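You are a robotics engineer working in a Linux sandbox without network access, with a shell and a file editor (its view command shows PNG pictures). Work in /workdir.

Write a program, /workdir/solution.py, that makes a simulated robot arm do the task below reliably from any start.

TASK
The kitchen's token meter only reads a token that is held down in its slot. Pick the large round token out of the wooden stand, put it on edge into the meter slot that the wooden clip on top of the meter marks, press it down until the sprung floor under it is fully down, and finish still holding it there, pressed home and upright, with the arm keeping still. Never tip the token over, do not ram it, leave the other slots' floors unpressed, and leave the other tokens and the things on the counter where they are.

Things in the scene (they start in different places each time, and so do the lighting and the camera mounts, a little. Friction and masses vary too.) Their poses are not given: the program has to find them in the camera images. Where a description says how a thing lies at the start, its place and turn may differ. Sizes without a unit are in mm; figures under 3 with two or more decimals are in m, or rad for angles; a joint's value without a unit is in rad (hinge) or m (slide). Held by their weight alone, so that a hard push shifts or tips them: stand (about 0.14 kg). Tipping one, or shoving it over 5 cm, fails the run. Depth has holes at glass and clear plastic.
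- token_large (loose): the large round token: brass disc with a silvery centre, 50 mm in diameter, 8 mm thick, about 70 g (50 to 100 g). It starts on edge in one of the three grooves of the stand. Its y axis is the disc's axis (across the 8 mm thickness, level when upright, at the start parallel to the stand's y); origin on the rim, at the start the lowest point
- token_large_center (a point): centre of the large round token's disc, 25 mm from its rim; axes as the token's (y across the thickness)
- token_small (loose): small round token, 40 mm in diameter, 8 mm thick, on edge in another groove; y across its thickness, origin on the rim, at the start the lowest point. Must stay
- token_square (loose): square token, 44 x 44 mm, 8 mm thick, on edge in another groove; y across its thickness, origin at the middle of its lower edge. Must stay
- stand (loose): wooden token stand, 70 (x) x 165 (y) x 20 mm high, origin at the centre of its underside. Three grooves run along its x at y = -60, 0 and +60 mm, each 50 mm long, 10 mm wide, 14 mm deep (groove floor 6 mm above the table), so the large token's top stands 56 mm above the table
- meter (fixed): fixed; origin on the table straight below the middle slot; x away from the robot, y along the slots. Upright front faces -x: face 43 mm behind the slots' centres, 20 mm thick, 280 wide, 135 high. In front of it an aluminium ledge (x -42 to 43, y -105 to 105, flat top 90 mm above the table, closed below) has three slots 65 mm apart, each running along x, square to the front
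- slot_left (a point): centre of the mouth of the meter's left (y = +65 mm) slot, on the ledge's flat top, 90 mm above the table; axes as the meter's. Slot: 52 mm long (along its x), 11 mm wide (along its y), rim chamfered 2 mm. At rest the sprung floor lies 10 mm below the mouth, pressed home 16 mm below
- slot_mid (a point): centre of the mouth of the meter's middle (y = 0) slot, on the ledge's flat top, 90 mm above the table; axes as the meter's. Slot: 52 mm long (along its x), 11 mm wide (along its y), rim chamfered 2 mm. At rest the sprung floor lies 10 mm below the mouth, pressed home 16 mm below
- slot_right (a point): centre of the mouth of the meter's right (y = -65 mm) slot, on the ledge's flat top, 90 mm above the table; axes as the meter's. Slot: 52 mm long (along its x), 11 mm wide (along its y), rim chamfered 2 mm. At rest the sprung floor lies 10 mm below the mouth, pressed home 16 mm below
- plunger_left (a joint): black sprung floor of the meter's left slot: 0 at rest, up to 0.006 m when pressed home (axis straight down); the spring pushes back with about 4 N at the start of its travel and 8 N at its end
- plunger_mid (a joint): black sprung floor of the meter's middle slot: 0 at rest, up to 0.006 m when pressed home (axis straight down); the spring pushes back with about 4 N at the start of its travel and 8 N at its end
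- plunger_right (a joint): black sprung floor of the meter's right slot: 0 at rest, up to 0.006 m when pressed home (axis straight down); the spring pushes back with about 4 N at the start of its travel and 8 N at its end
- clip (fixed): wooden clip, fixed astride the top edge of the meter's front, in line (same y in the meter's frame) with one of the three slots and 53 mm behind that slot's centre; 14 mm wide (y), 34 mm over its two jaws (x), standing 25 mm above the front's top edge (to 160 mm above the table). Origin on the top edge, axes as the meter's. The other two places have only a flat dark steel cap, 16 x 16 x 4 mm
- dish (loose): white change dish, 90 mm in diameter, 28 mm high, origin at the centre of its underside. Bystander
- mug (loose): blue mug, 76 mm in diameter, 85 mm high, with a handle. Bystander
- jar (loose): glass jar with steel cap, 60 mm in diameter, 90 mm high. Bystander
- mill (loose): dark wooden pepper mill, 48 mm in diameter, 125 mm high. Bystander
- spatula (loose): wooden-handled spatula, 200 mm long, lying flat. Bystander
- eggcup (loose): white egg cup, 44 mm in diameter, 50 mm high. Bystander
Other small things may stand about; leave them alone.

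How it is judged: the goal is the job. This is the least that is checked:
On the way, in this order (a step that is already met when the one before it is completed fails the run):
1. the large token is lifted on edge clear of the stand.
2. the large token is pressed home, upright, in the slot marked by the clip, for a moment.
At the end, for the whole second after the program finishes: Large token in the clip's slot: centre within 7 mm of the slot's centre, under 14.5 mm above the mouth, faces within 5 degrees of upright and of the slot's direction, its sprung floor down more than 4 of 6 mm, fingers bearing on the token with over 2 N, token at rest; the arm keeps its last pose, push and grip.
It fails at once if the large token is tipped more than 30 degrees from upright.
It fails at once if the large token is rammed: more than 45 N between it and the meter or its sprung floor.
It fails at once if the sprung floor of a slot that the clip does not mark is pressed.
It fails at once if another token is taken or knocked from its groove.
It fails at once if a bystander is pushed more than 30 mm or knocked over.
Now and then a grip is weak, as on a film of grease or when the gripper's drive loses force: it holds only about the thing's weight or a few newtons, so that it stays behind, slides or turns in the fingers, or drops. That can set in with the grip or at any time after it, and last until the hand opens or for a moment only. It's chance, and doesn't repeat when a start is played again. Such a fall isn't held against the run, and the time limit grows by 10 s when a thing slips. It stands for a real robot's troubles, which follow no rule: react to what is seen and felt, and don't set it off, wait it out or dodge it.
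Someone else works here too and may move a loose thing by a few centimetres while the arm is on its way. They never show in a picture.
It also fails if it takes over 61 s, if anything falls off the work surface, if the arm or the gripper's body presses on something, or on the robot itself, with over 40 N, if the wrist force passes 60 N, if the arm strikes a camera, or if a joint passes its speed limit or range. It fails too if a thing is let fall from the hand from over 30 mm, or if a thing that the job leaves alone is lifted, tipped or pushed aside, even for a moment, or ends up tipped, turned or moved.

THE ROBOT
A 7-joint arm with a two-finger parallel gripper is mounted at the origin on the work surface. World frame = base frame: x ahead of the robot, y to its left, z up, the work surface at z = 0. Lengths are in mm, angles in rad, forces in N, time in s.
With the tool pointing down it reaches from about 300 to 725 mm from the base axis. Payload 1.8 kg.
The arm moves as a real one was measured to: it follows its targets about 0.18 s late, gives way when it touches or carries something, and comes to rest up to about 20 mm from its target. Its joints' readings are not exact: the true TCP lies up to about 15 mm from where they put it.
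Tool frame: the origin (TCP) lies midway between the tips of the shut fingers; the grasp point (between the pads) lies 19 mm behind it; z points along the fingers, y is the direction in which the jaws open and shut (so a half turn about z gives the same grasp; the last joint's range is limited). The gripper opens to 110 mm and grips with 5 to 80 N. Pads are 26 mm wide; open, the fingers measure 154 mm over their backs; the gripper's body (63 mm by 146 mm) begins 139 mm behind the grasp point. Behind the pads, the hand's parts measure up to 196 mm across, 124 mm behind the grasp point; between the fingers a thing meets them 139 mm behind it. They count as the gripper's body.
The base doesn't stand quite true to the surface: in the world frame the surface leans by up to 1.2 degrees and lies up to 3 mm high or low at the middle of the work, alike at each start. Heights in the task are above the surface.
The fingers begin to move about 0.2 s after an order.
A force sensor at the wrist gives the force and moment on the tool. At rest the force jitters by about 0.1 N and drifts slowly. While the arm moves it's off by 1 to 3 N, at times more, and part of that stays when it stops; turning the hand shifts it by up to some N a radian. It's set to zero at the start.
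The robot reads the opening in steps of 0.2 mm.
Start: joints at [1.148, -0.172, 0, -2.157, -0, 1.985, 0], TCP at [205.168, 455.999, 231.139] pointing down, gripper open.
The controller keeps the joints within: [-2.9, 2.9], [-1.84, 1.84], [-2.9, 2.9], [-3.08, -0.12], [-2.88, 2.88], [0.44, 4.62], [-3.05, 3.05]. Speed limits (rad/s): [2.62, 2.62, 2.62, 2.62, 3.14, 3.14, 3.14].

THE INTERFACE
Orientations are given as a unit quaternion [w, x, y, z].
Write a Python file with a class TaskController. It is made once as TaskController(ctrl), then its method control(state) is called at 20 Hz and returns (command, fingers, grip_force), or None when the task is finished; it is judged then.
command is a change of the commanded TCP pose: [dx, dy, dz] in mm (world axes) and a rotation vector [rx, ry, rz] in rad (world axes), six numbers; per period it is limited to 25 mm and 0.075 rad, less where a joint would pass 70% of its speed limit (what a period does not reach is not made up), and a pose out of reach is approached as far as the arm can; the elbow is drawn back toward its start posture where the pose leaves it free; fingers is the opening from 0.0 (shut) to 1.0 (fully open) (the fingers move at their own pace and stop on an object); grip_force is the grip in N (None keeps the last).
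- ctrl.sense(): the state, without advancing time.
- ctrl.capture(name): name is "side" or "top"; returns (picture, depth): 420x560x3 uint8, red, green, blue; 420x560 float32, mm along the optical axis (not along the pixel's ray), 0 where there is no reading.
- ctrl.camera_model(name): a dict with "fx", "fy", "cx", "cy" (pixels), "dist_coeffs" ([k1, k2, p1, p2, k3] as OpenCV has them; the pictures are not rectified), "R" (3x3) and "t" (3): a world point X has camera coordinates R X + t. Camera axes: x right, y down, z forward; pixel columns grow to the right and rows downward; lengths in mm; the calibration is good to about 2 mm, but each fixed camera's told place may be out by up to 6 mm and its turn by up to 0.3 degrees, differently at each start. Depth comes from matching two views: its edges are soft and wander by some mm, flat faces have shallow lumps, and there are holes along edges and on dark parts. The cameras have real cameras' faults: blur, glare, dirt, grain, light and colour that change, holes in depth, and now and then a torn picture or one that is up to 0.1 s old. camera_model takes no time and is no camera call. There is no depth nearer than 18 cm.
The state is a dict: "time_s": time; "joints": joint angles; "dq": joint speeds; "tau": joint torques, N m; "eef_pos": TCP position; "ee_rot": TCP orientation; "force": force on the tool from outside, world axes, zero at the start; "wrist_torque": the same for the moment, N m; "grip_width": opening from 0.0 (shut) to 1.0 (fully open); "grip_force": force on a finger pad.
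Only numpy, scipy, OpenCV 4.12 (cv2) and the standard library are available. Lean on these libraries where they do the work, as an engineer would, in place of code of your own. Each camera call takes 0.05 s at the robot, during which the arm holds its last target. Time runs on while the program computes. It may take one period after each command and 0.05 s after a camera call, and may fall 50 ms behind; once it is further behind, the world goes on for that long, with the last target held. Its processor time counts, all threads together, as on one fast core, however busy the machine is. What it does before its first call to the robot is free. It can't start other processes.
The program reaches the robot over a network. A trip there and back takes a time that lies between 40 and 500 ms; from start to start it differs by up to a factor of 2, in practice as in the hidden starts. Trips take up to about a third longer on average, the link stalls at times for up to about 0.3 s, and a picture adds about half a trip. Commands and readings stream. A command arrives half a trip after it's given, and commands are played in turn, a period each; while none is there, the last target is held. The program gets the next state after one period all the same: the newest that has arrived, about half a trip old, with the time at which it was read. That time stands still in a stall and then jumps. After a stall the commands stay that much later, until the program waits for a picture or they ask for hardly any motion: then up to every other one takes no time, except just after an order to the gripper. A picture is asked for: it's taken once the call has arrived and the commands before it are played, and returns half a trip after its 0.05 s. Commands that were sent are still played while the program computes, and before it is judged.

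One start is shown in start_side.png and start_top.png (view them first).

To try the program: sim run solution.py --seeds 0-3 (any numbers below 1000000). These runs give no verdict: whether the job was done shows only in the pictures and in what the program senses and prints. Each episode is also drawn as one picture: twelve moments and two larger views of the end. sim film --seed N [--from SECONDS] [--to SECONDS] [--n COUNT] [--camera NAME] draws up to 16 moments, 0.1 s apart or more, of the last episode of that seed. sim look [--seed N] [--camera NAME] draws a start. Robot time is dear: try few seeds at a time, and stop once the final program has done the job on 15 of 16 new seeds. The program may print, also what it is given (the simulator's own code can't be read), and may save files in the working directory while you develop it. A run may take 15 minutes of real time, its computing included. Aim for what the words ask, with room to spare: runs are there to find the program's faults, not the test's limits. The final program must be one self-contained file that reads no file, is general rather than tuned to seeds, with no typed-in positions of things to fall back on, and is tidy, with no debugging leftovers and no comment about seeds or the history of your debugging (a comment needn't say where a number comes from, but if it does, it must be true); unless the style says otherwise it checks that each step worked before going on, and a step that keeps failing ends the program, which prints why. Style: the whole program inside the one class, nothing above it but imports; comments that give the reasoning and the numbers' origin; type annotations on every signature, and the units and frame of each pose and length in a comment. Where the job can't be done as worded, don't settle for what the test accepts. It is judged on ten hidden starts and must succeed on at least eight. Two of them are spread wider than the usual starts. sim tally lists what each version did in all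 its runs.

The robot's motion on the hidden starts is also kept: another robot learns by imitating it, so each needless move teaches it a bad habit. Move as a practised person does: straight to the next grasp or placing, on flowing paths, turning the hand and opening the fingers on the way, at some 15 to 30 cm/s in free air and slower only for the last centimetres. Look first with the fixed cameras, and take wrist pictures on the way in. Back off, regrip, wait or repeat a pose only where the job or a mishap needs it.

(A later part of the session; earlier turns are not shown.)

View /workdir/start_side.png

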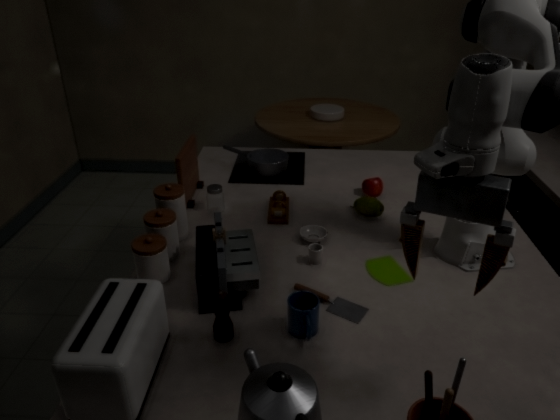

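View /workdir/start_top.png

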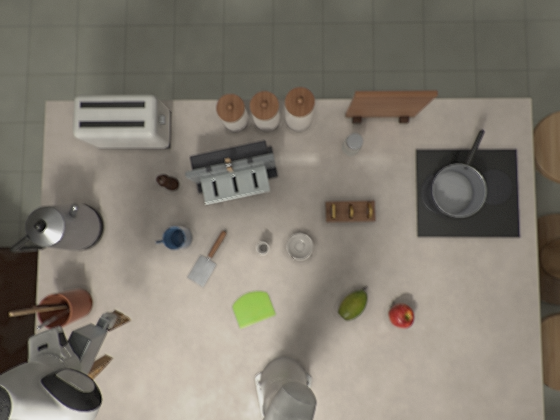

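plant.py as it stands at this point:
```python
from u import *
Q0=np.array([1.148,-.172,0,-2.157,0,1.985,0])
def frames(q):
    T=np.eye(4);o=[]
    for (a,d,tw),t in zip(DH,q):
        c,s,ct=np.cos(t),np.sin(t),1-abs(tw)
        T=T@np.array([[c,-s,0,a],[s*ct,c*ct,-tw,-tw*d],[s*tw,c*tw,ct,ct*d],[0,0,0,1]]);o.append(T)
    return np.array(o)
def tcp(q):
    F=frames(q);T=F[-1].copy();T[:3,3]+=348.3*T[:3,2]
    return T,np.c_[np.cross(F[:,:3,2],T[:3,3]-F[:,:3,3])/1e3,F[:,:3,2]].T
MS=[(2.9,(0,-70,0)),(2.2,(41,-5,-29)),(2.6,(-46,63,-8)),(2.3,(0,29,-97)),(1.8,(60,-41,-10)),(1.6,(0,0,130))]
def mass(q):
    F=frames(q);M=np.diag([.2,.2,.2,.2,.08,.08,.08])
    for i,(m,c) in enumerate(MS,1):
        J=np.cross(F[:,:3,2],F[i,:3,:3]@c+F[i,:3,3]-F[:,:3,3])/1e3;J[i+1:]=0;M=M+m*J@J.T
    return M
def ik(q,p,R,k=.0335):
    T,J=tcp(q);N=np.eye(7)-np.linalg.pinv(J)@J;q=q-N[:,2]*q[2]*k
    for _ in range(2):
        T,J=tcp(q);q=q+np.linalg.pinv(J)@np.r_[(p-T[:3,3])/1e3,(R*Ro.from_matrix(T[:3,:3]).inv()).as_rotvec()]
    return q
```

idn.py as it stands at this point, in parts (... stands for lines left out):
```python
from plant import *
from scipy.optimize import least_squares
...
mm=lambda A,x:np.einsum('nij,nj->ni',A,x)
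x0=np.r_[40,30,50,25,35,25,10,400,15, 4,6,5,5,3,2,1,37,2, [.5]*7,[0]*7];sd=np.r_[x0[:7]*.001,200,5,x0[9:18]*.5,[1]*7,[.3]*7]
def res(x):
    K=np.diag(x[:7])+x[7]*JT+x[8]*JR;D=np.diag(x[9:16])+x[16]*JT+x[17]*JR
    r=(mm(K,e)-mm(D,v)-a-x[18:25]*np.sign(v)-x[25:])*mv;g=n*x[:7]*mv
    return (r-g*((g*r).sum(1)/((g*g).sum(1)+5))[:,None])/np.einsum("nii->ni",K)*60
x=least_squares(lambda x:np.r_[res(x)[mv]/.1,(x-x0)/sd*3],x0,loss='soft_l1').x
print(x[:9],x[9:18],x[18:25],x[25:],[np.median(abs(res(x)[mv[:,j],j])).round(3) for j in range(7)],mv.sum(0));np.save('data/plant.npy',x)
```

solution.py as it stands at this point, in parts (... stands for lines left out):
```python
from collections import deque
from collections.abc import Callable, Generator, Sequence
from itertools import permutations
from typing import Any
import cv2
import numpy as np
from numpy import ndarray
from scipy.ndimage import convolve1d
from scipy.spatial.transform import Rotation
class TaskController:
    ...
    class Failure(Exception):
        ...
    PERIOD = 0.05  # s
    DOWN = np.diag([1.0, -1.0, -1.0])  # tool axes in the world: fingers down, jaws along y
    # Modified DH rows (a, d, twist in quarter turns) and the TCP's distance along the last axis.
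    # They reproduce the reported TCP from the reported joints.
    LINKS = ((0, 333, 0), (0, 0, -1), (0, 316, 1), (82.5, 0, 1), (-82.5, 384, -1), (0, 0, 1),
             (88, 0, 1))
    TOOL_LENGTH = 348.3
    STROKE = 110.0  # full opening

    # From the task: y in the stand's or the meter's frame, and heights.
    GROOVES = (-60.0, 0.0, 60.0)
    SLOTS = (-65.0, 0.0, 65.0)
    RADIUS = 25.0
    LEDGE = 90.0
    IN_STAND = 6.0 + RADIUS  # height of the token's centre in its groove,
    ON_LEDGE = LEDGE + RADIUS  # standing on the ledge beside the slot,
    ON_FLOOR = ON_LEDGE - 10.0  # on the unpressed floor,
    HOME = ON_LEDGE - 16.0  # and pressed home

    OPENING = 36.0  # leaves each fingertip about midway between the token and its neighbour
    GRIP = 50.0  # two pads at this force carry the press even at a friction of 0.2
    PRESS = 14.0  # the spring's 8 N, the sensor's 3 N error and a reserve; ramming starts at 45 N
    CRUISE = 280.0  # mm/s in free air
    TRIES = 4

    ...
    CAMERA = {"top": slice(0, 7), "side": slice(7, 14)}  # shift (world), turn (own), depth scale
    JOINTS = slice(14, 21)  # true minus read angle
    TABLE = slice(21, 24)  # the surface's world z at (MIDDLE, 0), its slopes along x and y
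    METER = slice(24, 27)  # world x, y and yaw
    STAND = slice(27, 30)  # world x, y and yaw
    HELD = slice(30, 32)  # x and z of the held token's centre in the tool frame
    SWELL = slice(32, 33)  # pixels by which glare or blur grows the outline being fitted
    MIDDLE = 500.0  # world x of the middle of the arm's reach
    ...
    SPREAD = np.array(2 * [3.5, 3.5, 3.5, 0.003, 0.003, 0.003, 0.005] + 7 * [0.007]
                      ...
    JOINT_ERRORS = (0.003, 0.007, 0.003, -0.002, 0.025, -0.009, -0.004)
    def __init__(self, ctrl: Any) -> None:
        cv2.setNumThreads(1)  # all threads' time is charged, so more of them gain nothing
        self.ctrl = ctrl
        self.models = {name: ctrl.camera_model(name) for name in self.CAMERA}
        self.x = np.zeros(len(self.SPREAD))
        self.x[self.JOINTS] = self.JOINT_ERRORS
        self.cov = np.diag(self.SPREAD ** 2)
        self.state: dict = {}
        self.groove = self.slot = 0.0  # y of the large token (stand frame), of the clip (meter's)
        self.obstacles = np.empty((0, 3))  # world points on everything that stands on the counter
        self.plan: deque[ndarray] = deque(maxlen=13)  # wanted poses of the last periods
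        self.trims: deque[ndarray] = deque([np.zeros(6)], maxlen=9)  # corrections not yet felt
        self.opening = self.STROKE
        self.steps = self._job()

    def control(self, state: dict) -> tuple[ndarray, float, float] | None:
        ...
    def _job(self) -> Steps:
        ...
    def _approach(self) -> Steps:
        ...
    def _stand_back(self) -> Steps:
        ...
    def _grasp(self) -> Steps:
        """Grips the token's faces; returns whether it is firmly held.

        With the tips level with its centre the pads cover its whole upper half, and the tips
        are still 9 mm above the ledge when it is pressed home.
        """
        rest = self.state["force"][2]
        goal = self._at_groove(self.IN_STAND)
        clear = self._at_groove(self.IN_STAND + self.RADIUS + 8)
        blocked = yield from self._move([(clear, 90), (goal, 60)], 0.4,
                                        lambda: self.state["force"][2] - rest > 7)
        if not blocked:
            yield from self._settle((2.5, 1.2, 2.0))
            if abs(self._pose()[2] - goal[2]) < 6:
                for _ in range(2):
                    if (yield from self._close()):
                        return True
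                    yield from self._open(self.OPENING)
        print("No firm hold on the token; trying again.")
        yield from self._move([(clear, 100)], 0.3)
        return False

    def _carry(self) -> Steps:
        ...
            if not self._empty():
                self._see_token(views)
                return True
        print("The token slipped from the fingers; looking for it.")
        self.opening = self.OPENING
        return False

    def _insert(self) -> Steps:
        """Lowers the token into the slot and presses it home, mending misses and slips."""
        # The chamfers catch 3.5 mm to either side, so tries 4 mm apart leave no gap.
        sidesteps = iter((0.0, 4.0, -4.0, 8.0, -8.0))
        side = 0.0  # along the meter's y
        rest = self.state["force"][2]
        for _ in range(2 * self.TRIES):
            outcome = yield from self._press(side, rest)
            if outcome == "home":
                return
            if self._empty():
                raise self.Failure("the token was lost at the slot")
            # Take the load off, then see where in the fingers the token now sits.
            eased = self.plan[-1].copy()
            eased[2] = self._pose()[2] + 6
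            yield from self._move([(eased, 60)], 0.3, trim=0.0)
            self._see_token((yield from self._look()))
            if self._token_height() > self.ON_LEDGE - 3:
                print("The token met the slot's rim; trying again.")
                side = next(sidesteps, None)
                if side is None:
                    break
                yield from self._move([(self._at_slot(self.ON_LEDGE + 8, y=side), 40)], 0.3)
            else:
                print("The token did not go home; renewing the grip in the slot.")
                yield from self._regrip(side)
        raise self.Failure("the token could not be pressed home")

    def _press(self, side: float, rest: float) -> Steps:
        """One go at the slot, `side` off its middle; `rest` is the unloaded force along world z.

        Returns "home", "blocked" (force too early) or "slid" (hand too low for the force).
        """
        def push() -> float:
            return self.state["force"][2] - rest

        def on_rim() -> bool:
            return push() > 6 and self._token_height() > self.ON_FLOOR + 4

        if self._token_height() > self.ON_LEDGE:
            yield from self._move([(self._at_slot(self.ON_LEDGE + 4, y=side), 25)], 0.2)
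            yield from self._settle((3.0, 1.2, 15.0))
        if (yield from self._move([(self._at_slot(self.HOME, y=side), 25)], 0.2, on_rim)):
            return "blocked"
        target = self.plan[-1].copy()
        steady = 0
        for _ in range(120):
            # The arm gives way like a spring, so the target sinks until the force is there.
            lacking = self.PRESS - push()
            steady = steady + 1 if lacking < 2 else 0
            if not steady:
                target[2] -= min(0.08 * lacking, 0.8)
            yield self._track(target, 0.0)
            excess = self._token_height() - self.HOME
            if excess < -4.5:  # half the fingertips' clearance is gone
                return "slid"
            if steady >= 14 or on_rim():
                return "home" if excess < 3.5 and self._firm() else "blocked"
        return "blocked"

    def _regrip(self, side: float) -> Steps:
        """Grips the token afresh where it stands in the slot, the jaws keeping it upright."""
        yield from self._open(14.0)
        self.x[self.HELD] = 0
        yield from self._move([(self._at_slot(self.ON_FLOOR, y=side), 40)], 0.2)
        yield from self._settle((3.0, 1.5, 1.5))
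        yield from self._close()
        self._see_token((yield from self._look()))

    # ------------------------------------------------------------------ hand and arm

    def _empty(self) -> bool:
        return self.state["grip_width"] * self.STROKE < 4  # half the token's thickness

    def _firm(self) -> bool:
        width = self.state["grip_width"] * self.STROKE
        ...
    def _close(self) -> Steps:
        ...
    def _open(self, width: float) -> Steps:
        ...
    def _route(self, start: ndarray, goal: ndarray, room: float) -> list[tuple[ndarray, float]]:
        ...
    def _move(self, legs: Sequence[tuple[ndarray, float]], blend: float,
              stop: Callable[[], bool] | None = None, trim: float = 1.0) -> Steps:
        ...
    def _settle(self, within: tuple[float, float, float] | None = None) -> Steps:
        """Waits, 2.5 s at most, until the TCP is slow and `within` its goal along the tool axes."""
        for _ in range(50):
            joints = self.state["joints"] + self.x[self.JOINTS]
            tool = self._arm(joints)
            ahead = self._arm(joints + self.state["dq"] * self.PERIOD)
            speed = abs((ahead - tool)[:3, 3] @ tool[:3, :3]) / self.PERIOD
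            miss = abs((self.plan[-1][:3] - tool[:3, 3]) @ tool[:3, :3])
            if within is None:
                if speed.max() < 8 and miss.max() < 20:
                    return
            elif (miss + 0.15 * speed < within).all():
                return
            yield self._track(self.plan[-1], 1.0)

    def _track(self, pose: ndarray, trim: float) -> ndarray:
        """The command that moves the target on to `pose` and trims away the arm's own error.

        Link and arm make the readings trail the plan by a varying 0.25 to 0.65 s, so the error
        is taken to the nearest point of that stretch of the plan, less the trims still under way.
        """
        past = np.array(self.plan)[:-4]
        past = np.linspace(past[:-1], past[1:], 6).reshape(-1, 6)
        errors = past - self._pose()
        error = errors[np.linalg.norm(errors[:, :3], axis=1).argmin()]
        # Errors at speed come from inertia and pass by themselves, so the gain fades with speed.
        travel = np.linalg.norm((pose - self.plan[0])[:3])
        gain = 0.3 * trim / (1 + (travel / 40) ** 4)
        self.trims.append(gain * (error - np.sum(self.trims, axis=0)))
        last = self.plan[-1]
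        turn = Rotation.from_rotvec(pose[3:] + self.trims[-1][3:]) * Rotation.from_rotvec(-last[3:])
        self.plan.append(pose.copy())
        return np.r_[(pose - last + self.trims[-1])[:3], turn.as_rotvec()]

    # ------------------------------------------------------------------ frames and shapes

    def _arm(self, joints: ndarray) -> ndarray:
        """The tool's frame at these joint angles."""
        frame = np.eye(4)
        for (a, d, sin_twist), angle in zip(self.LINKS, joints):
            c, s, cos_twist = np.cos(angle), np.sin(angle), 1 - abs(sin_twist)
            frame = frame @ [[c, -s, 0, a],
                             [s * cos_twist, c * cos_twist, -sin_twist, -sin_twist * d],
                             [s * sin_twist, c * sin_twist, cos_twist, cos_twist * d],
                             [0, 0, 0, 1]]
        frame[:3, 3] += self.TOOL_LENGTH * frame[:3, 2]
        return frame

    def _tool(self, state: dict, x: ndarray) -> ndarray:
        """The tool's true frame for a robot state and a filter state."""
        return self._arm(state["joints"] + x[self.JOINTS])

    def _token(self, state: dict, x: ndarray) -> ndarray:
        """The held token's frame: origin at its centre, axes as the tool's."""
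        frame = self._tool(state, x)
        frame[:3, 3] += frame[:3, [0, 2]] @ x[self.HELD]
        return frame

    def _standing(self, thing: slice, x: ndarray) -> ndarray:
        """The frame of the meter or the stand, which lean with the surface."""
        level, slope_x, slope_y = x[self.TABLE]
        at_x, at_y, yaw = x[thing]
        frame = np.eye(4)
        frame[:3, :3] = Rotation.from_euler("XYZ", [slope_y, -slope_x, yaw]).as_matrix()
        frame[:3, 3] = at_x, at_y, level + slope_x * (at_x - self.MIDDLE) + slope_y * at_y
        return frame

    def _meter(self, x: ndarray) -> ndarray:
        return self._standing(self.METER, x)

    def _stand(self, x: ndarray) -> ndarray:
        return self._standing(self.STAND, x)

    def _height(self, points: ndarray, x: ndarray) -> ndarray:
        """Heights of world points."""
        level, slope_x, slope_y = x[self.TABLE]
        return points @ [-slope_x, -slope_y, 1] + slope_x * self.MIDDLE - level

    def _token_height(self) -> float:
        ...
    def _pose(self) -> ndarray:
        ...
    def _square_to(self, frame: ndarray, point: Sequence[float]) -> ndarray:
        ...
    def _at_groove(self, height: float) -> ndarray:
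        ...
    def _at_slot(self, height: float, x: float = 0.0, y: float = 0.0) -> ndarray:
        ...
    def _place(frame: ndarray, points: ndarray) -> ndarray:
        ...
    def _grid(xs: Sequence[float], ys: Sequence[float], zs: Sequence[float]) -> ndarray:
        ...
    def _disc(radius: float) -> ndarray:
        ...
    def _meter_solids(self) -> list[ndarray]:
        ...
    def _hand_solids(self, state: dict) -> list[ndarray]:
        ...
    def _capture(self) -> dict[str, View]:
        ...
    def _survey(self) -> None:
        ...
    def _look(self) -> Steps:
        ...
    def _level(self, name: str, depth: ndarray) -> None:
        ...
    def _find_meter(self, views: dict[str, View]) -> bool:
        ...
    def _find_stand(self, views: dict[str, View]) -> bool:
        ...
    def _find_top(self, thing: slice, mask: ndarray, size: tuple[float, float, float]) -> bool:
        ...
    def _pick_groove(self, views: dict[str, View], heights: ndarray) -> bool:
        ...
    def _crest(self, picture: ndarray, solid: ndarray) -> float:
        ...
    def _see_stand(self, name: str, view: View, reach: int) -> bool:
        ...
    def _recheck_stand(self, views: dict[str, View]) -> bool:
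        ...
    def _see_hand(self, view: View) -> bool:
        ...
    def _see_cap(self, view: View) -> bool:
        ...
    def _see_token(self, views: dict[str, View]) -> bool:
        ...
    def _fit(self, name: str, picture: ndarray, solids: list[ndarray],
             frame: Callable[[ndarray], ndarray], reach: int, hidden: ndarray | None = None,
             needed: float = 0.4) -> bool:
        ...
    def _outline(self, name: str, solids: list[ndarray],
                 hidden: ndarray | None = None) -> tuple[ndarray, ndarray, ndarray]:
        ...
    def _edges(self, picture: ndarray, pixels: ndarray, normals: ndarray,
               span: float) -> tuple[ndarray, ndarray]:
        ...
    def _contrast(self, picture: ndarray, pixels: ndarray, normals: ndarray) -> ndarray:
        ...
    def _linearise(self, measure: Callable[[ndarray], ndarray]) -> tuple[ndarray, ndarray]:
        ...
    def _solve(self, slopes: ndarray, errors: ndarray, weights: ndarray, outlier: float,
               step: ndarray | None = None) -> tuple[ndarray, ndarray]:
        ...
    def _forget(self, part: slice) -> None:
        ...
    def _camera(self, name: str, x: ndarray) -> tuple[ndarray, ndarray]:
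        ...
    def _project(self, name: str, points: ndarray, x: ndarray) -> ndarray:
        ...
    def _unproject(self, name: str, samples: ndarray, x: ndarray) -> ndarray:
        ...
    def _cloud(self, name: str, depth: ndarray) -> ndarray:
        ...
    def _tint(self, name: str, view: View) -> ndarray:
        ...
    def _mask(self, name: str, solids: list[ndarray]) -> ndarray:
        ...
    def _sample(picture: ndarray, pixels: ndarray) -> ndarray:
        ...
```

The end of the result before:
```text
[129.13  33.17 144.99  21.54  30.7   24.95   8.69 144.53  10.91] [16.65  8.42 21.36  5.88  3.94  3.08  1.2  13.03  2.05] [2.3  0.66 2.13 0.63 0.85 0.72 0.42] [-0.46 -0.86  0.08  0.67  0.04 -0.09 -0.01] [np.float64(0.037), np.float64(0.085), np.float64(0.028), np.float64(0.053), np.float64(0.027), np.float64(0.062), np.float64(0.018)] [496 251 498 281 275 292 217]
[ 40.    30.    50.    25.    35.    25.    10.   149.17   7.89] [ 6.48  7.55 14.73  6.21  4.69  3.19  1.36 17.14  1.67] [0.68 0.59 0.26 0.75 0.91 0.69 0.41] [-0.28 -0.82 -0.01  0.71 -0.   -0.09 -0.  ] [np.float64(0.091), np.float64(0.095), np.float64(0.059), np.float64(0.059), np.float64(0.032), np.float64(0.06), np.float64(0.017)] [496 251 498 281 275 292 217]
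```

```bash
cd /workdir; python3 - <<'E'
s=open('solution.py').read()
a=s.index("    def _track(");b=s.index("    def _tool(")
s=s[:a]+'''    def _track(self, pose: ndarray, trim: float) -> ndarray:
        """The command that moves the target on to `pose` and trims away the arm's own error.

        Link and arm make the readings trail the plan by a varying 0.25 to 0.65 s, so the error
        is taken to the nearest point of that stretch of the plan, less the trims still under way.
        """
        past = np.array(self.plan)[:-4]
        past = np.linspace(past[:-1], past[1:], 6).reshape(-1, 6)
        errors = past - self._pose()
        error = errors[np.linalg.norm(errors[:, :3], axis=1).argmin()]
        # Errors at speed come from inertia and pass by themselves, so the gain fades with speed.
        travel = np.linalg.norm((pose - self.plan[0])[:3])
        gain = self.TRIM_GAIN * trim / (1 + (travel / self.FADE) ** 4)
        self.trims.append(gain * (error - np.sum(self.trims, axis=0)))
        last, wanted = self.plan[-1], pose + self.trims[-1]
        turn = Rotation.from_rotvec(wanted[3:]) * Rotation.from_rotvec(-last[3:])
        change = np.r_[(wanted - last)[:3], turn.as_rotvec()]
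        self.plan.append(pose.copy())
        lead, self.lead = self.lead, self._lead(change)
        return change + self.lead - lead

    def _lead(self, change: ndarray) -> ndarray:
        """How far ahead of the plan the target must be (world axes) for the arm to make `change`.

        A joint only turns once its spring overcomes its friction, which takes several mm at the
        TCP, and the robot aims its reported TCP at the target, not the true one.
        """
        links = self._links(self.state["joints"] + self.x[self.JOINTS])
        axes, tcp = links[:, :3, 2], links[-1, :3, 3]
        jacobian = np.c_[np.cross(axes, tcp - links[:, :3, 3]) / 1000, axes].T  # m and rad
        inverse = np.linalg.pinv(jacobian)
        to_mm = np.repeat([1000, 1], 3)
        elbow = (inverse @ jacobian - np.eye(7))[2] * self.state["joints"][2] * self.ELBOW_PULL
        self.sliding = np.clip(self.sliding + (inverse @ (change / to_mm) + elbow) / self.EPS, -1, 1)
        stiffness = np.diag(self.JOINT_SPRINGS) + jacobian.T * self.TOOL_SPRINGS @ jacobian
        lead = to_mm * (jacobian @ np.linalg.solve(stiffness, self.SHARE * self.sliding * self.FRICTION))
        lead[:3] += self.state["eef_pos"] - tcp
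        # Eased in, so that the commands stay smooth and within the limits of a period.
        return self.lead + (lead - self.lead) / max(self.EASE, np.linalg.norm((lead - self.lead)[:3]) / 3)

    # ------------------------------------------------------------------ frames and shapes

    def _links(self, joints: ndarray) -> ndarray:
        """A frame on each joint's axis at these angles; the last one is the tool's."""
        frames = [np.eye(4)]
        for (a, d, sin_twist), angle in zip(self.LINKS, joints):
            c, s, cos_twist = np.cos(angle), np.sin(angle), 1 - abs(sin_twist)
            frames.append(frames[-1] @ [[c, -s, 0, a],
                                        [s * cos_twist, c * cos_twist, -sin_twist, -sin_twist * d],
                                        [s * sin_twist, c * sin_twist, cos_twist, cos_twist * d],
                                        [0, 0, 0, 1]])
        frames[-1][:3, 3] += self.TOOL_LENGTH * frames[-1][:3, 2]
        return np.array(frames[1:])

    def _arm(self, joints: ndarray) -> ndarray:
        """The tool's frame at these joint angles."""
        return self._links(joints)[-1]

'''+s[b:]
s=s.replace('''    STROKE = 110.0  # full opening
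''','''    STROKE = 110.0  # full opening
    # A spring and friction model that matches this arm's logged slow moves to about 2 mrad.
    JOINT_SPRINGS = (40, 30, 50, 25, 35, 25, 10)  # N m/rad
    TOOL_SPRINGS = (150, 150, 150, 8, 8, 8)  # N/m and N m/rad
    FRICTION = (0.5, 0.6, 0.5, 0.75, 0.9, 0.7, 0.4)  # N m
    ELBOW_PULL = 0.0335  # per period: the controller's pull on joint 3 toward zero, as logged
    TRIM_GAIN = np.repeat([0.2, 0.05], 3)
    FADE = 40
    EPS = 0.003
    SHARE = 0.85
    EASE = 2
''').replace("        self.opening = self.STROKE\n","""        self.lead = np.zeros(6)  # the target's lead over the plan, world axes
        self.sliding = np.zeros(7)  # -1..1: the way each joint was last driven
        self.opening = self.STROKE
""")
open('solution.py','w').write(s)
E
cat > osim.py <<'E'
from plant import *
from solution import TaskController as T
from multiprocessing import Pool
import sys
X=np.load('data/plant.npy')
class Sim:
    def __init__(s,r):
        s.q=Q0.copy();s.v=np.zeros(7);s.qd=Q0.copy();F=tcp(Q0)[0];s.p=F[:3,3].copy();s.R=Ro.from_matrix(F[:3,:3]);s.t=0
        s.f=np.array(T.FRICTION)*r.uniform(.88,1.12,7);s.c=X[25:]*[0,1,0,1,0,1,0];s.hist=[s.st()]*r.integers(4,7);s.fr=np.zeros(7);s.D=np.array([7,6.5,9,5.5,4.7,3.2,1.4])
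    def st(s):return dict(time_s=s.t,joints=s.q.copy(),dq=s.v.copy(),eef_pos=tcp(s.q)[0][:3,3],force=np.zeros(3),grip_width=.052,grip_force=50)
    def camera_model(s,n):return {}
    def step(s,c):
        s.p=s.p+c[:3];s.R=Ro.from_rotvec(c[3:])*s.R;s.qd=ik(s.qd,s.p,s.R);s.hold()
    def hold(s):
        J=tcp(s.q)[1];JT=J[:3].T@J[:3];JR=J[3:].T@J[3:];K=np.diag(X[:7])+X[7]*JT+X[8]*JR;D=np.diag(s.D)+X[16]*JT+X[17]*JR;M=mass(s.q);h=.0125;A=np.linalg.inv(M/h+D)
        for i in range(4):
            v=A@(M@s.v/h+K@(s.qd-s.q)-s.c+s.fr)
            for it in range(6):
                for j in range(7):
                    n=min(max(s.fr[j]-v[j]/A[j,j],-s.f[j]),s.f[j]);v+=A[j]*(n-s.fr[j]);s.fr[j]=n
            s.v=v;s.q=s.q+h*v
        s.t+=.05;s.hist=s.hist[1:]+[s.st()]
def run(a):
    par,seed=a;r=np.random.default_rng(seed);S=Sim(r);o={}
    class C(T):
        def _survey(s):s.x[s.METER]=r.uniform([480,-100,-.25],[660,270,.25]);s.x[s.STAND]=r.uniform([360,-400,-.5],[600,-150,.5])
        def _capture(s):
            o.setdefault('l1' if 'close' not in o else 'l2',np.r_[S.t,(s._pose()-s.plan[-1])[:3]])
            for i in range(10):S.hold()
            s.x[s.METER][:2]+=r.normal(0,.7,2);s.x[s.STAND][:2]+=r.normal(0,1.5,2);return dict(top=0,side=0)
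        _see_hand=_see_cap=_see_token=_recheck_stand=lambda *a:True
        def _close(s):
            o['close']=np.r_[S.t,(s._pose()-s.plan[-1])[:3]@s._stand(s.x)[:3,:3]]
            for i in range(9):yield s._track(s.plan[-1],0)
            return True
    for k,v in par.items():setattr(C,k,np.repeat(v,3) if k=='TRIM_GAIN' else v)
    c=C(S)
    while S.t<40:
        S.step(c.control(S.hist[0])[0])
        if 'l2' in o and c._token_height()<114:break
    F=np.linalg.inv(c._meter(c.x))@c._token(c.state,c.x)
    return np.r_[o['l1'],o['close']-[o['l1'][0],0,0,0],o['l2']-[o['close'][0],0,0,0],S.t-o['l2'][0],F[:2,3],np.degrees(Ro.from_matrix(F[:3,:3]@c.DOWN).as_rotvec())[[0,2]]]
if __name__=='__main__':
    np.set_printoptions(precision=1)
    with Pool(4) as P:
        for par in eval(sys.argv[1]):
            R=np.array(P.map(run,[(par,i) for i in range(24)]));m=np.sqrt((R**2).mean(0));print(par,'look',m[:4],'close',m[4:8],'look',m[8:12],'mouth',m[12:],abs(R).max(0)[13:15])
E
time OMP_NUM_THREADS=1 python3 osim.py "[dict(SHARE=0,TRIM_GAIN=(.3,.3)),{},dict(SHARE=.7),dict(SHARE=1),dict(EPS=.0015),dict(EPS=.006),dict(TRIM_GAIN=(.2,0)),dict(TRIM_GAIN=(.1,.02)),dict(TRIM_GAIN=(.2,.2)),dict(FADE=20),dict(FADE=80)]"
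```

```text
{'SHARE': 0, 'TRIM_GAIN': (0.3, 0.3)} look [5.4 3.8 2.  1.5] close [2.8 0.8 0.6 0.9] look [4.2 1.9 3.5 2.1] mouth [2.3 1.5 0.8 0.3 0.3] [2.9 2.3]
{} look [5.4 5.  1.1 2.8] close [2.8 0.9 0.7 0.8] look [4.  1.3 4.6 2.9] mouth [2.3 0.3 0.3 0.1 0.1] [1.  0.5]
{'SHARE': 0.7} look [5.3 5.1 0.9 2.9] close [2.5 0.8 0.6 0.7] look [4.  1.4 4.8 2.8] mouth [2.4 0.3 0.4 0.2 0.2] [0.7 0.7]
{'SHARE': 1} look [5.5 4.9 1.4 2.8] close [3.1 0.7 0.5 1.1] look [4.  1.7 4.2 3.1] mouth [2.2 0.5 0.3 0.1 0.1] [1.6 1. ]
{'EPS': 0.0015} look [5.5 4.5 1.2 2.4] close [2.5 1.1 0.6 0.6] look [4.1 1.4 3.9 2.5] mouth [2.2 0.2 0.3 0.1 0.1] [0.6 0.5]
{'EPS': 0.006} look [5.4 5.4 1.2 3.1] close [3.  1.  0.6 1. ] look [3.9 1.8 5.1 2.9] mouth [2.5 0.5 0.4 0.1 0.1] [1.3 0.7]
{'TRIM_GAIN': (0.2, 0)} look [5.3 5.5 1.3 3.3] close [2.9 1.  0.6 0.8] look [4.  1.9 4.4 3. ] mouth [2.4 0.8 0.3 1.1 0.3] [1.3 0.5]
{'TRIM_GAIN': (0.1, 0.02)} look [5.3 6.9 1.  3.1] close [3.  1.3 0.7 0.9] look [3.9 1.3 3.7 2.8] mouth [2.5 0.2 0.6 0.3 0.1] [0.4 1.8]
{'TRIM_GAIN': (0.2, 0.2)} look [5.4 5.  1.2 2.9] close [2.4 0.6 0.6 1.1] look [4.  2.1 4.4 2.5] mouth [2.3 0.2 0.3 0.  0.1] [0.7 0.8]
{'FADE': 20} look [5.4 8.2 0.5 3. ] close [2.8 1.1 0.6 0.9] look [4.  1.5 3.4 2.5] mouth [2.3 0.4 0.3 0.1 0.1] [0.9 0.9]
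{'FADE': 80} look [5.7 2.2 0.8 2.2] close [2.8 0.9 0.6 1.1] look [4.1 2.  5.3 3.2] mouth [2.2 0.3 0.3 0.1 0.1] [1.  0.7]

real	0m25.065s
user	1m37.102s
sys	0m0.114s
```

```bash
cd /workdir; python3 - <<'E'
s=open('solution.py').read()
a=s.index("    def _insert(");b=s.index("    # ------------------------------------------------------------------ hand and arm")
s=s[:a]+'''    def _insert(self) -> Steps:
        """Lowers the token into the slot and presses it home, mending misses and slips."""
        # The slot is 3 mm wider than the token, so tries 3 mm apart leave no gap.
        sides = [0.0, 3.0, -3.0, 6.0, -6.0]  # along the meter's y
        rest = self.state["force"][2]
        for _ in range(2 * self.TRIES):
            outcome = yield from self._press(sides[0], rest)
            if outcome == "home":
                return
            self.load = 0.0
            if outcome == "slid":
                print("The grip gave way; renewing it in the slot.")
                yield from self._regrip(sides[0])
                continue
            print("The token was stopped short of home; trying again.")
            del sides[0]
            if not sides:
                break
            yield from self._move([(self._at_slot(self.ON_LEDGE + 10), 60)], 0.3, trim=0.0)
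            self._see_token((yield from self._look()))
        raise self.Failure("the token could not be pressed home")

    def _press(self, side: float, rest: float) -> Steps:
        """One go at the slot, `side` off its middle; `rest` is the unloaded force along world z.

        Returns "home", "blocked" (force too early) or "slid" (hand too low, or grip weak).
        """
        def push() -> float:
            return self.state["force"][2] - rest

        def on_rim() -> bool:
            return push() > 6 and self._token_height() > self.ON_FLOOR + 4

        if self._token_height() > self.ON_LEDGE:
            yield self._track(self._at_slot(self.ON_LEDGE + 10, y=side), 1.0)
            yield from self._settle((4.0, 1.5, 15.0))
        if (yield from self._move([(self._at_slot(self.HOME, y=side), 30)], 0.2, on_rim)):
            return "blocked"
        steady = 0
        for _ in range(100):
            # Joint friction swallows part of the load, so it grows until the sensor shows enough.
            lacking = self.PRESS - push()
            steady = steady + 1 if lacking < 2 else 0
            if not steady:
                self.load = min(self.load + 0.08 * lacking, 2 * self.PRESS)
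            yield self._track(self.plan[-1], 0.0)
            excess = self._token_height() - self.HOME
            tips = self._height(self._pose()[:3], self.x) - self.LEDGE
            if excess < -4.5 or tips < 3:  # any lower and the fingertips might bear the force
                return "slid"
            if on_rim():
                break
            if steady >= 10:
                if excess > 3:
                    break
                return "home" if self._firm() else "slid"
        return "blocked"

    def _regrip(self, side: float) -> Steps:
        """Grips the token afresh where it stands in the slot, the jaws keeping it upright."""
        self.x[self.HELD] = 0
        yield from self._move([(self._at_slot(self.ON_FLOOR, y=side), 20)], 0.2, trim=0.0)
        yield from self._open(14.0)
        yield from self._settle((3.0, 1.5, 2.0))
        yield from self._close()
        if self._empty():
            raise self.Failure("the token was lost at the slot")
        self.x[self.HELD] = 0, self._token_height() - self.ON_FLOOR

'''+s[b:]
s=s.replace('''        lead = to_mm * (jacobian @ np.linalg.solve(stiffness, self.SHARE * self.sliding * self.FRICTION))
''','''        torques = self.SHARE * self.sliding * self.FRICTION - self.load * jacobian[2]
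        lead = to_mm * (jacobian @ np.linalg.solve(stiffness, torques))
''').replace("        self.opening = self.STROKE\n","        self.load = 0.0  # the downward force that the arm is asked to exert\n        self.opening = self.STROKE\n")
s=s.replace("(2.5, 1.2, 2.0)","(4.0, 1.5, 3.0)").replace("[0.2, 0.05]","[0.2, 0.2]").replace("EPS = 0.003","EPS = 0.002").replace("SHARE = 0.85","SHARE = 0.8")
open('solution.py','w').write(s)
E
OMP_NUM_THREADS=1 python3 osim.py "[{},dict(SHARE=.7),dict(SHARE=.9),dict(EPS=.001),dict(TRIM_GAIN=(.3,.3)),dict(TRIM_GAIN=(.13,.13)),dict(FADE=25),dict(FADE=60),dict(EASE=1)]"
```

```text
{} look [5.4 5.1 1.  2.7] close [2.1 0.9 0.9 1.1] look [4.1 1.9 3.7 2.1] mouth [2.  0.7 0.6 0.1 0.1] [2.1 1.2]
{'SHARE': 0.7} look [5.4 5.  1.  2.8] close [2.1 0.7 0.9 0.8] look [4.1 2.  4.  2.4] mouth [1.9 0.8 0.8 0.1 0.1] [2.3 2.2]
{'SHARE': 0.9} look [5.4 5.  1.2 2.6] close [2.2 0.9 0.9 1.5] look [4.1 2.  4.  2.6] mouth [2.  0.4 1.  0.  0.1] [0.9 2.1]
{'EPS': 0.001} look [5.4 4.8 1.3 2.5] close [2.1 0.7 0.9 0.9] look [4.1 1.9 4.  2.2] mouth [1.9 0.6 0.7 0.1 0.1] [1.6 1.3]
{'TRIM_GAIN': (0.3, 0.3)} look [5.5 4.  1.1 2.6] close [2.1 0.8 0.9 1.1] look [4.2 1.9 3.4 2. ] mouth [2.  0.8 0.5 0.  0.1] [1.3 1.3]
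{'TRIM_GAIN': (0.13, 0.13)} look [5.4 6.  1.  2.6] close [2.1 0.6 0.9 1.2] look [4.  1.9 3.7 2.4] mouth [2.1 0.7 0.9 0.1 0.1] [2.1 1.7]
{'FADE': 25} look [5.5 6.8 1.2 2.3] close [2.2 0.7 0.9 1.2] look [4.1 1.8 3.1 2.2] mouth [1.9 0.5 0.8 0.1 0.1] [1.  1.8]
{'FADE': 60} look [5.5 3.1 0.7 2.7] close [2.  0.9 1.  1.1] look [4.2 1.7 3.7 2.3] mouth [2.  0.6 0.7 0.  0.1] [1.3 1.7]
{'EASE': 1} look [5.4 4.8 1.2 2.5] close [2.1 0.7 0.9 1.1] look [4.1 1.9 3.7 1.9] mouth [1.9 0.6 0.6 0.1 0.1] [1.4 1.3]
```

```bash
cd /workdir; cat > t.py <<'E'
from osim import *
np.set_printoptions(precision=1)
o=T._track;n=[0]
def tr(s,p,t):
    r=o(s,p,t);n[0]+=1
    if n[0]%2==0 and s.state['time_s']>3.3:print('%.2f'%s.state['time_s'],p[:3],(s._pose()-p)[:3],s.lead[:3],s.trims[-1][:3],s.sliding)
    return r
T._track=tr
run(({},3))
E
python3 t.py
```

```text
3.40 [ 418.1 -122.3  114. ] [-16.5  59.7  12.8] [10.3 -9.7  2.5] [-0. -0. -0.] [-1.  1. -1.  1.  1.  1. -1.]
3.50 [ 425.2 -140.7  110.4] [-17.2  60.8  12.9] [  9.9 -10.1   2.5] [-0. -0. -0.] [-1.  1. -1.  1.  1.  1. -1.]
3.60 [ 432.3 -159.   106.8] [-17.6  62.1  13.1] [  9.4 -10.6   2.4] [-0. -0. -0.] [-1.  1. -1.  1.  1.  1. -1.]
3.70 [ 439.5 -177.4  103.3] [-17.6  62.6  13.4] [  8.9 -11.2   2.4] [-0. -0. -0.] [-1.  1. -1.  1.  1.  1. -1.]
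3.80 [ 446.6 -195.7   99.7] [-17.7  62.6  13.6] [  8.4 -11.6   2.3] [-0. -0. -0.] [-1.  1. -1.  1.  1.  1. -1.]
3.90 [ 453.7 -214.1   96.2] [-17.8  62.3  13.7] [  7.9 -12.1   2.3] [-0. -0. -0.] [-1.  1. -1.  1.  1.  1. -1.]
4.00 [ 460.8 -232.3   92.6] [-18.   61.8  13.8] [  7.3 -12.5   2.4] [-0. -0. -0.] [-1.  1. -1.  1.  1.  1. -1.]
4.10 [ 467.5 -249.8   89.2] [-18.   60.5  13.7] [  6.8 -12.8   2.4] [-0. -0. -0.] [-1.   1.  -0.9  1.   1.   1.  -1. ]
4.20 [ 473.5 -265.3   86.2] [-17.2  57.1  13.2] [  7.  -11.8   2.3] [-0. -0. -0.] [-1.  1.  1.  1.  1.  1. -1.]
4.30 [ 478.2 -277.5   83.9] [-15.6  49.9  12.1] [  6.8 -11.4   2.4] [-0. -0. -0.] [-1.   1.   1.   1.   1.   0.9 -1. ]
4.40 [ 481.4 -285.7   82.3] [-12.8  39.   10.4] [  5.7 -11.1   3. ] [-0.  0. -0.] [-1.   1.   1.   1.   1.   0.2 -1. ]
4.50 [ 483.2 -290.2   81.4] [-8.8 26.3  7.9] [  4.2 -10.5   3.9] [-0.  0. -0.] [-1.   1.   1.   1.   1.  -0.5 -1. ]
4.60 [ 483.9 -291.9   81.1] [-4.4 14.2  4.8] [  3.  -10.1   4.8] [-0.  0. -0.] [-1.   1.   1.   1.   0.7 -1.  -0.7]
4.70 [ 484.  -292.3   81. ] [-0.6  4.8  1.4] [  1.9 -10.5   5.5] [-0. -0. -0.] [-1.   1.   1.   1.  -0.9 -1.   0.3]
4.80 [ 484.  -292.3   81. ] [ 1.8 -0.6 -1.5] [  1.5 -10.5   6.3] [-0.2  0.2  0.2] [-1.   0.7  1.   1.  -1.  -1.   0.9]
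4.90 [ 484.  -292.3   81. ] [ 3.  -2.5 -3.4] [ 0.9 -9.7  9.2] [-0.4  0.4  0.5] [-1. -1.  1.  1. -1. -1.  1.]
5.00 [ 484.  -292.3   81. ] [ 3.9 -2.1 -3.9] [-0.2 -9.  10.1] [-0.4  0.2  0.5] [-1.  -1.   1.   0.4 -1.  -1.   1. ]
5.10 [ 484.  -292.3   81. ] [ 4.4 -0.7 -3.5] [-2.4 -7.8  9. ] [-0.4 -0.1  0.2] [-1.  -1.   1.  -0.9 -1.  -0.7  1. ]
5.20 [ 484.  -292.3   81. ] [ 4.6  0.5 -2.8] [-2.3 -8.2  7.3] [-0.3 -0.3  0. ] [-1.  -1.   1.  -1.  -1.   0.4  1. ]
5.30 [ 484.  -292.3   81. ] [ 4.4  1.3 -2. ] [-1.4 -9.   6.1] [-0.2 -0.3 -0.1] [-1. -1.  1. -1. -1.  1.  1.]
5.40 [ 484.  -292.3   81. ] [ 4.5  0.6 -0.9] [-1.6 -9.   6.4] [-0.3  0.1 -0.1] [-1.  -1.   1.  -0.9 -1.   0.4  1. ]
5.50 [ 484.  -292.3   81. ] [ 4.1 -0.7  0.1] [-2.9 -8.   7.6] [-0.3  0.4 -0.1] [-1.  -1.   1.  -0.9 -1.  -0.7  1. ]
5.60 [ 484.  -292.3   81. ] [ 3.6 -1.9  0.7] [-4.1 -7.2  8.4] [-0.2  0.4 -0.1] [-1. -1.  1. -1. -1. -1.  1.]
6.20 [ 484.  -292.3   80.8] [ 1.8 -0.   0.6] [-3.6 -7.6  7.9] [ 0.1 -0.2  0. ] [-1.  -1.   1.  -1.  -1.  -0.1  1. ]
6.30 [ 484.1 -292.4   78.4] [1.7 0.2 3. ] [-1.3 -9.5  4.3] [-0.  -0.3  0. ] [-1.   0.4  1.  -1.  -1.   1.   1. ]
6.40 [ 484.4 -292.5   72. ] [1.3 0.4 9.4] [ -0.1 -10.2   1.3] [-0.1 -0.2 -0. ] [-1.   1.   1.  -1.  -0.2  1.   0.4]
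6.50 [ 484.6 -292.7   64.1] [ 0.8  0.5 17. ] [ 0.7 -9.9  0.2] [-0.1 -0.   0. ] [-1.   1.   1.  -1.   1.   1.  -0.8]
6.60 [ 484.7 -292.7   57.4] [ 0.5  0.7 22.7] [ 0.8 -9.9 -0.1] [-0.1  0.1  0. ] [-1.  1.  1. -1.  1.  1. -1.]
6.70 [ 484.7 -292.7   51.3] [ 0.6  0.1 25.7] [ 0.8 -9.9 -0.1] [-0.1  0.1  0. ] [-1.  1.  1. -1.  1.  1. -1.]
6.80 [ 484.7 -292.7   45.3] [ 0.2 -0.5 26.3] [ 0.9 -9.8 -0. ] [0.  0.1 0. ] [-1.  1.  1. -1.  1.  1. -1.]
6.90 [ 484.7 -292.7   39.4] [-0.7 -0.8 25.1] [ 0.9 -9.7  0. ] [0.1 0.  0. ] [-1.  1.  1. -1.  1.  1. -1.]
7.00 [ 484.7 -292.7   34.2] [-1.5 -0.7 22.7] [ 0.9 -9.7  0.1] [ 0.1 -0.  -0. ] [-1.  1.  1. -1.  1.  1. -1.]
7.10 [ 484.7 -292.7   31.5] [-1.8 -0.3 18. ] [ 0.9 -9.7  0.1] [ 0.2 -0.   0. ] [-1.   1.   1.  -1.   0.8  1.  -0.9]
7.20 [ 484.7 -292.7   31. ] [-1.7  0.1 11.6] [  0.7 -10.    0.4] [ 0.1 -0.  -0.1] [-1.   1.   1.  -1.  -0.1  1.  -0.3]
7.30 [ 484.7 -292.7   31. ] [-1.6  0.5  5.8] [  0.3 -10.3   1. ] [ 0.1 -0.1 -0. ] [-1.   0.8  1.  -1.  -1.   1.   0.4]
7.40 [ 484.7 -292.7   31. ] [-1.4  0.8  1.7] [ 0.3 -9.9  2. ] [ 0.  -0.1  0. ] [-1.   0.4  1.  -1.  -1.   1.   1. ]
7.50 [ 484.7 -292.7   31. ] [-1.2  0.9 -0.5] [ 0.2 -9.6  2.9] [ 0. -0.  0.] [-1.  0.  1. -1. -1.  1.  1.]
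7.60 [ 484.7 -292.7   31. ] [-0.9  0.9 -0.8] [ 0.1 -9.5  3.7] [ 0. -0.  0.] [-1.  -0.2  1.  -1.  -1.   1.   1. ]
7.70 [ 484.7 -292.7   31. ] [-0.7  0.8 -0.9] [-0.  -9.3  4.4] [ 0. -0.  0.] [-1.  -0.5  1.  -1.  -1.   1.   1. ]
7.80 [ 484.7 -292.7   31. ] [-0.6  0.6 -1. ] [-0.2 -9.2  5.1] [ 0. -0.  0.] [-1.  -0.7  1.  -1.  -1.   1.   1. ]
7.90 [ 484.7 -292.7   31. ] [-0.7  0.5 -1.1] [-0.3 -9.1  5.7] [ 0. -0.  0.] [-1. -1.  1. -1. -1.  1.  1.]
8.00 [ 484.7 -292.7   31. ] [-0.7  0.4 -1.1] [-0.3 -9.1  6.1] [ 0.1 -0.1  0.2] [-1. -1.  1. -1. -1.  1.  1.]
8.10 [ 484.7 -292.7   31.6] [-0.5  0.3 -1.2] [-0.6 -8.9  6.4] [ 0. -0.  0.] [-1.  -1.   1.  -1.  -1.   0.7  1. ]
8.20 [ 484.7 -292.7   33.8] [-0.2  0.2 -2.7] [-1.9 -7.9  8.2] [-0.  -0.  -0.1] [-1.  -1.   1.  -0.7 -1.  -1.   1. ]
8.30 [ 484.7 -292.7   38.7] [ 0.2  0.1 -6.8] [-1.3 -8.1  9.5] [-0.1  0.  -0.2] [-1.  -1.   1.   0.1 -1.  -1.   1. ]
8.40 [ 484.9 -292.3   46.7] [  0.5  -0.5 -13.8] [ 0.7 -9.3 10.4] [-0.1  0.  -0.1] [-1. -1.  1.  1. -1. -1.  1.]
8.50 [ 486.1 -289.9   56.9] [ -0.2  -3.  -22.6] [ 1.4 -9.6 10.7] [-0.1  0.   0.1] [-0.8 -1.   1.   1.  -1.  -1.   1. ]
8.60 [ 489.2 -283.2   67.7] [ -4.   -9.  -30.8] [ 2.5 -8.1 10.7] [ 0.  -0.1  0.1] [ 1. -1.  1.  1. -1. -1.  1.]
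8.70 [ 495.2 -270.7   77.6] [-10.3 -20.3 -35.5] [ 2.3 -7.2 10.5] [ 0.  -0.1  0. ] [ 1.  -1.   1.   0.6 -1.  -1.   1. ]
8.80 [ 503.8 -252.5   86.1] [-17.8 -36.  -35.6] [-0.6 -5.5  9.6] [-0.  -0.1 -0. ] [ 1. -1.  1. -1. -1. -1.  1.]
8.90 [ 514.4 -230.2   93.6] [-25.1 -52.9 -32.4] [-2.  -4.9  9.1] [-0. -0.  0.] [ 1. -1.  1. -1. -1. -1.  1.]
9.00 [ 525.9 -206.   100.7] [-31.7 -67.2 -28.1] [-2.5 -4.9  9. ] [-0. -0.  0.] [ 1. -1.  1. -1. -1. -1.  1.]
9.10 [ 537.5 -181.5  107.7] [-36.8 -76.  -24.5] [-2.3 -5.3  9. ] [ 0. -0.  0.] [ 1.  -1.   1.  -0.7 -1.  -1.   1. ]
9.20 [ 549.2 -157.   114.6] [-39.9 -79.3 -22.1] [ 0.7 -6.9 10.2] [ 0. -0. -0.] [ 1. -1.  1.  1. -1. -1.  1.]
9.30 [ 560.8 -132.6  121.6] [-41.4 -78.6 -20.9] [ 2.1 -7.6 10.8] [ 0. -0. -0.] [ 1. -1.  1.  1. -1. -1.  1.]
9.40 [ 572.2 -109.1  128.1] [-41.3 -75.4 -19.6] [ 2.6 -7.8 11. ] [ 0. -0. -0.] [ 1. -1.  1.  1. -1. -1.  1.]
9.50 [582.9 -88.5 133. ] [-39.3 -69.3 -16.4] [ 3.9 -8.3  8. ] [ 0. -0. -0.] [ 1.  1.  1.  1. -1. -1.  1.]
9.60 [592.2 -72.9 135.4] [-36.3 -58.7  -9.7] [ 4.7 -8.4  6.5] [ 0. -0. -0.] [ 1.  1.  1.  1. -1. -1.  1.]
9.70 [599.8 -63.4 135. ] [-32.2 -43.8  -0.6] [ 5.1 -8.5  6.1] [ 0. -0. -0.] [ 1.  1.  1.  1. -1. -1.  1.]
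9.80 [605.2 -59.2 132.6] [-26.6 -26.5   8.3] [ 5.9 -8.5  5.8] [ 0. -0. -0.] [ 1.   1.   1.   1.  -1.  -0.6  1. ]
9.90 [608.7 -58.2 129.9] [-19.9 -10.5  14.3] [ 8.7 -8.8  4.2] [ 0. -0. -0.] [ 1.   1.   1.   1.  -1.   0.9  1. ]
10.00 [610.5 -58.2 128. ] [-13.2   1.   16. ] [10.2 -9.2  3.5] [ 0.  -0.1 -0.1] [ 1.   1.   0.5  1.  -1.   1.   1. ]
10.10 [611.3 -58.2 127.2] [-7.1  6.6 13.4] [10.6 -9.7  3.3] [ 0.  -0.4 -0.4] [ 1.   1.  -0.2  1.  -0.8  1.   1. ]
10.20 [611.5 -58.2 127. ] [-3.5  7.5  8.4] [  9.2 -10.2   2.6] [-0.1 -0.9 -0.4] [ 0.6  1.  -1.  -0.  -0.2  1.   0.9]
10.30 [611.5 -58.2 127. ] [-1.6  6.7  3.2] [  5.5 -10.1   3.5] [-0.1 -0.7  0.2] [ 0.2 -0.5 -1.  -1.   0.5  1.   0.7]
10.40 [611.5 -58.2 127. ] [-0.8  5.  -0.9] [ 4.  -9.6  5.3] [ 0.2 -0.2  0.4] [ 0.3 -1.  -1.  -1.   0.9  1.   0.6]
10.50 [611.5 -58.2 127. ] [-0.9  2.5 -3.3] [ 3.7 -8.9  5.8] [0.2 0.3 0.7] [ 0.8 -1.  -1.  -1.   1.   1.   0.5]
10.60 [611.5 -58.2 127. ] [-0.6 -0.3 -3.3] [ 3.6 -8.3  5.9] [0.1 0.6 0.3] [ 1.  -1.  -1.  -1.   1.   1.   0.6]
10.70 [611.5 -58.2 127. ] [ 0.1 -2.5 -2.3] [ 3.6 -8.2  6. ] [-0.1  0.5 -0.1] [ 1.  -1.  -1.  -1.   1.   1.   0.7]
10.80 [611.5 -58.2 127. ] [ 0.7 -3.2 -0.8] [ 3.5 -8.1  6. ] [-0.2  0.2 -0.3] [ 1.  -1.  -1.  -1.   1.   1.   0.7]
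10.90 [611.5 -58.2 127. ] [ 1.3 -3.1  0.9] [ 3.5 -8.1  6. ] [-0.2 -0.  -0.4] [ 1.  -1.  -1.  -1.   1.   1.   0.6]
11.00 [611.5 -58.2 127. ] [ 1.7 -3.   2.2] [ 3.5 -8.2  6. ] [-0.1  0.  -0.3] [ 1.  -1.  -1.  -1.   1.   1.   0.6]
11.60 [612.2 -58.4 125. ] [-0.4 -2.3  2.8] [ 5.  -8.4  2.6] [0.2 0.1 0.3] [ 1.   0.8 -1.  -0.7  0.9  0.9  0.5]
11.70 [612.2 -58.4 125. ] [-0.4 -2.3  2.8] [ 5.6 -8.6  2.5] [0.1 0.3 0.2] [ 1.   0.6 -1.  -0.5  0.9  0.8  0.5]
11.80 [612.2 -58.4 125. ] [-0.1 -2.3  2.6] [ 5.4 -8.5  2.8] [-0.1  0.3  0. ] [ 1.   0.4 -1.  -0.7  1.   0.8  0.5]
11.90 [612.2 -58.4 125. ] [-0.  -2.3  2.6] [ 4.8 -8.3  2.9] [-0.1  0.2 -0.1] [ 1.   0.1 -1.  -1.   1.   1.   0.5]
12.00 [612.2 -58.4 125. ] [-0.  -2.3  2.6] [ 4.4 -8.3  3.5] [-0.1  0.1 -0.2] [ 1.  -0.2 -1.  -1.   1.   1.   0.5]
12.10 [612.2 -58.4 125. ] [ 0.1 -2.1  2.6] [ 4.1 -8.3  4.2] [-0.1  0.1 -0.1] [ 1.  -0.4 -1.  -1.   1.   1.   0.4]
12.20 [612.2 -58.4 125. ] [ 0.2 -1.7  2.4] [ 4.1 -8.3  4.4] [ 0.1  0.1 -0.3] [ 1.  -0.3 -1.  -1.   1.   1.   0.4]
12.30 [612.2 -58.4 125. ] [ 0.2 -1.4  1.9] [ 4.5 -8.5  3.6] [ 0.1  0.1 -0.1] [ 1.   0.1 -1.  -0.9  0.9  1.   0.3]
12.40 [612.2 -58.4 125. ] [ 0.  -1.   1.4] [ 4.9 -8.5  3.2] [ 0.   0.1 -0. ] [ 1.   0.2 -1.  -0.8  1.   1.   0.3]
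12.50 [612.2 -58.4 123.5] [-0.1 -0.7  2.4] [ 5.1 -8.5  1.8] [-0.  0.  0.] [ 1.   1.  -1.  -1.   1.   1.   0.3]
12.60 [612.2 -58.4 120.5] [-0.1 -0.4  5.3] [ 5.3 -8.5  1. ] [-0. -0. -0.] [ 1.   1.  -1.  -1.   1.   1.   0.3]
12.70 [612.2 -58.4 117.5] [ 0.1 -0.2  8.2] [ 5.4 -8.5  0.8] [-0.  -0.  -0.1] [ 1.   1.  -1.  -1.   1.   1.   0.3]
12.80 [612.2 -58.4 114.5] [ 0.3 -0.  10.5] [ 5.4 -8.5  0.8] [-0. -0.  0.] [ 1.   1.  -1.  -1.   1.   1.   0.3]
12.90 [612.2 -58.4 111.5] [ 0.3  0.1 11.7] [ 5.4 -8.5  0.8] [-0. -0.  0.] [ 1.   1.  -1.  -1.   1.   1.   0.3]
13.00 [612.2 -58.4 108.5] [ 0.2  0.3 11.9] [ 5.4 -8.5  0.8] [ 0. -0.  0.] [ 1.   1.  -1.  -1.   0.9  1.   0.3]
13.10 [612.2 -58.4 105.5] [-0.   0.4 11.4] [ 5.4 -8.5  0.8] [ 0. -0. -0.] [ 1.   1.  -1.  -1.   0.9  1.   0.3]
13.20 [612.2 -58.4 102.5] [-0.2  0.5 10.8] [ 5.4 -8.5  0.8] [ 0. -0. -0.] [ 1.   1.  -1.  -1.   0.9  1.   0.3]
```

```bash
cd /workdir; python3 - <<'E'
s=open('solution.py').read()
s=s.replace('''        self.plan.append(pose.copy())
        lead, self.lead = self.lead, self._lead(change)''','''        acceleration = (pose - 2 * last + self.plan[-2])[:3] / 1000 / self.PERIOD ** 2  # m/s^2
        self.plan.append(pose.copy())
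        lead = self.lead
        self.lead = self._lead(change, self.MASS * acceleration - [0, 0, self.load])''')
s=s.replace("def _lead(self, change: ndarray)","def _lead(self, change: ndarray, force: ndarray)").replace("- self.load * jacobian[2]","+ force @ jacobian[:3]").replace("    EASE = 2\n","    EASE = 2\n    MASS = 4.0\n").replace("speed.max() < 8","speed.max() < 14")
s=s.replace("yield self._track(self._at_slot(self.ON_LEDGE + 10, y=side), 1.0)","yield from self._move([(self._at_slot(self.ON_LEDGE + 9, y=side), 30)], 0.1)")
open('solution.py','w').write(s)
E
OMP_NUM_THREADS=1 python3 osim.py "[dict(MASS=0),dict(MASS=2),dict(MASS=3),{},dict(MASS=6),dict(EPS=.001),dict(TRIM_GAIN=(.3,.3)),dict(FADE=25),dict(FADE=70),dict(SHARE=.9)]"
```

```text
{'MASS': 0} look [5.2 4.4 1.9 2.7] close [2.2 0.7 0.9 1.2] look [3.8 2.  4.7 2.9] mouth [2.2 0.5 0.4 0.1 0.1] [1.1 0.8]
{'MASS': 2} look [5.2 4.4 0.9 3. ] close [2.1 0.4 0.8 0.5] look [3.7 1.8 2.7 2.3] mouth [2.  0.6 0.6 0.1 0.1] [1.6 2.2]
{'MASS': 3} look [5.2 4.3 1.2 3.1] close [2.  0.3 0.6 0.8] look [3.7 1.9 1.9 2. ] mouth [1.8 0.6 0.5 0.1 0.1] [1.9 1.4]
{} look [5.2 4.3 1.7 3.1] close [2.  0.3 0.6 1.2] look [3.7 2.1 1.7 1.7] mouth [1.8 0.6 0.3 0.1 0.1] [2.  0.8]
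{'MASS': 6} look [5.4 4.5 1.9 2.3] close [2.1 0.5 0.6 2.1] look [3.6 3.1 3.  1.6] mouth [1.7 0.7 0.4 0.1 0.1] [2.4 1. ]
{'EPS': 0.001} look [5.2 4.  1.9 2.9] close [2.  0.3 0.5 1.4] look [3.6 2.4 1.7 1.9] mouth [1.7 0.5 0.3 0.1 0.1] [1.1 0.6]
{'TRIM_GAIN': (0.3, 0.3)} look [5.3 3.3 1.2 3.1] close [2.1 0.4 0.6 1.2] look [3.7 2.5 1.8 1.4] mouth [1.7 0.6 0.3 0.1 0.1] [1.9 0.6]
{'FADE': 25} look [5.2 6.9 2.3 3.1] close [2.1 0.8 0.6 1.1] look [3.6 1.5 1.2 1.9] mouth [1.7 0.5 0.4 0.1 0.1] [1.3 0.8]
{'FADE': 70} look [5.3 2.1 1.  2.6] close [1.9 0.4 0.6 1.5] look [3.7 3.  3.  1.3] mouth [2.  0.4 0.3 0.1 0.1] [0.9 0.9]
{'SHARE': 0.9} look [5.2 4.6 1.5 3.2] close [2.  0.3 0.6 0.7] look [3.7 2.  1.5 1.5] mouth [1.7 0.5 0.4 0.1 0.1] [1.6 1.1]
```

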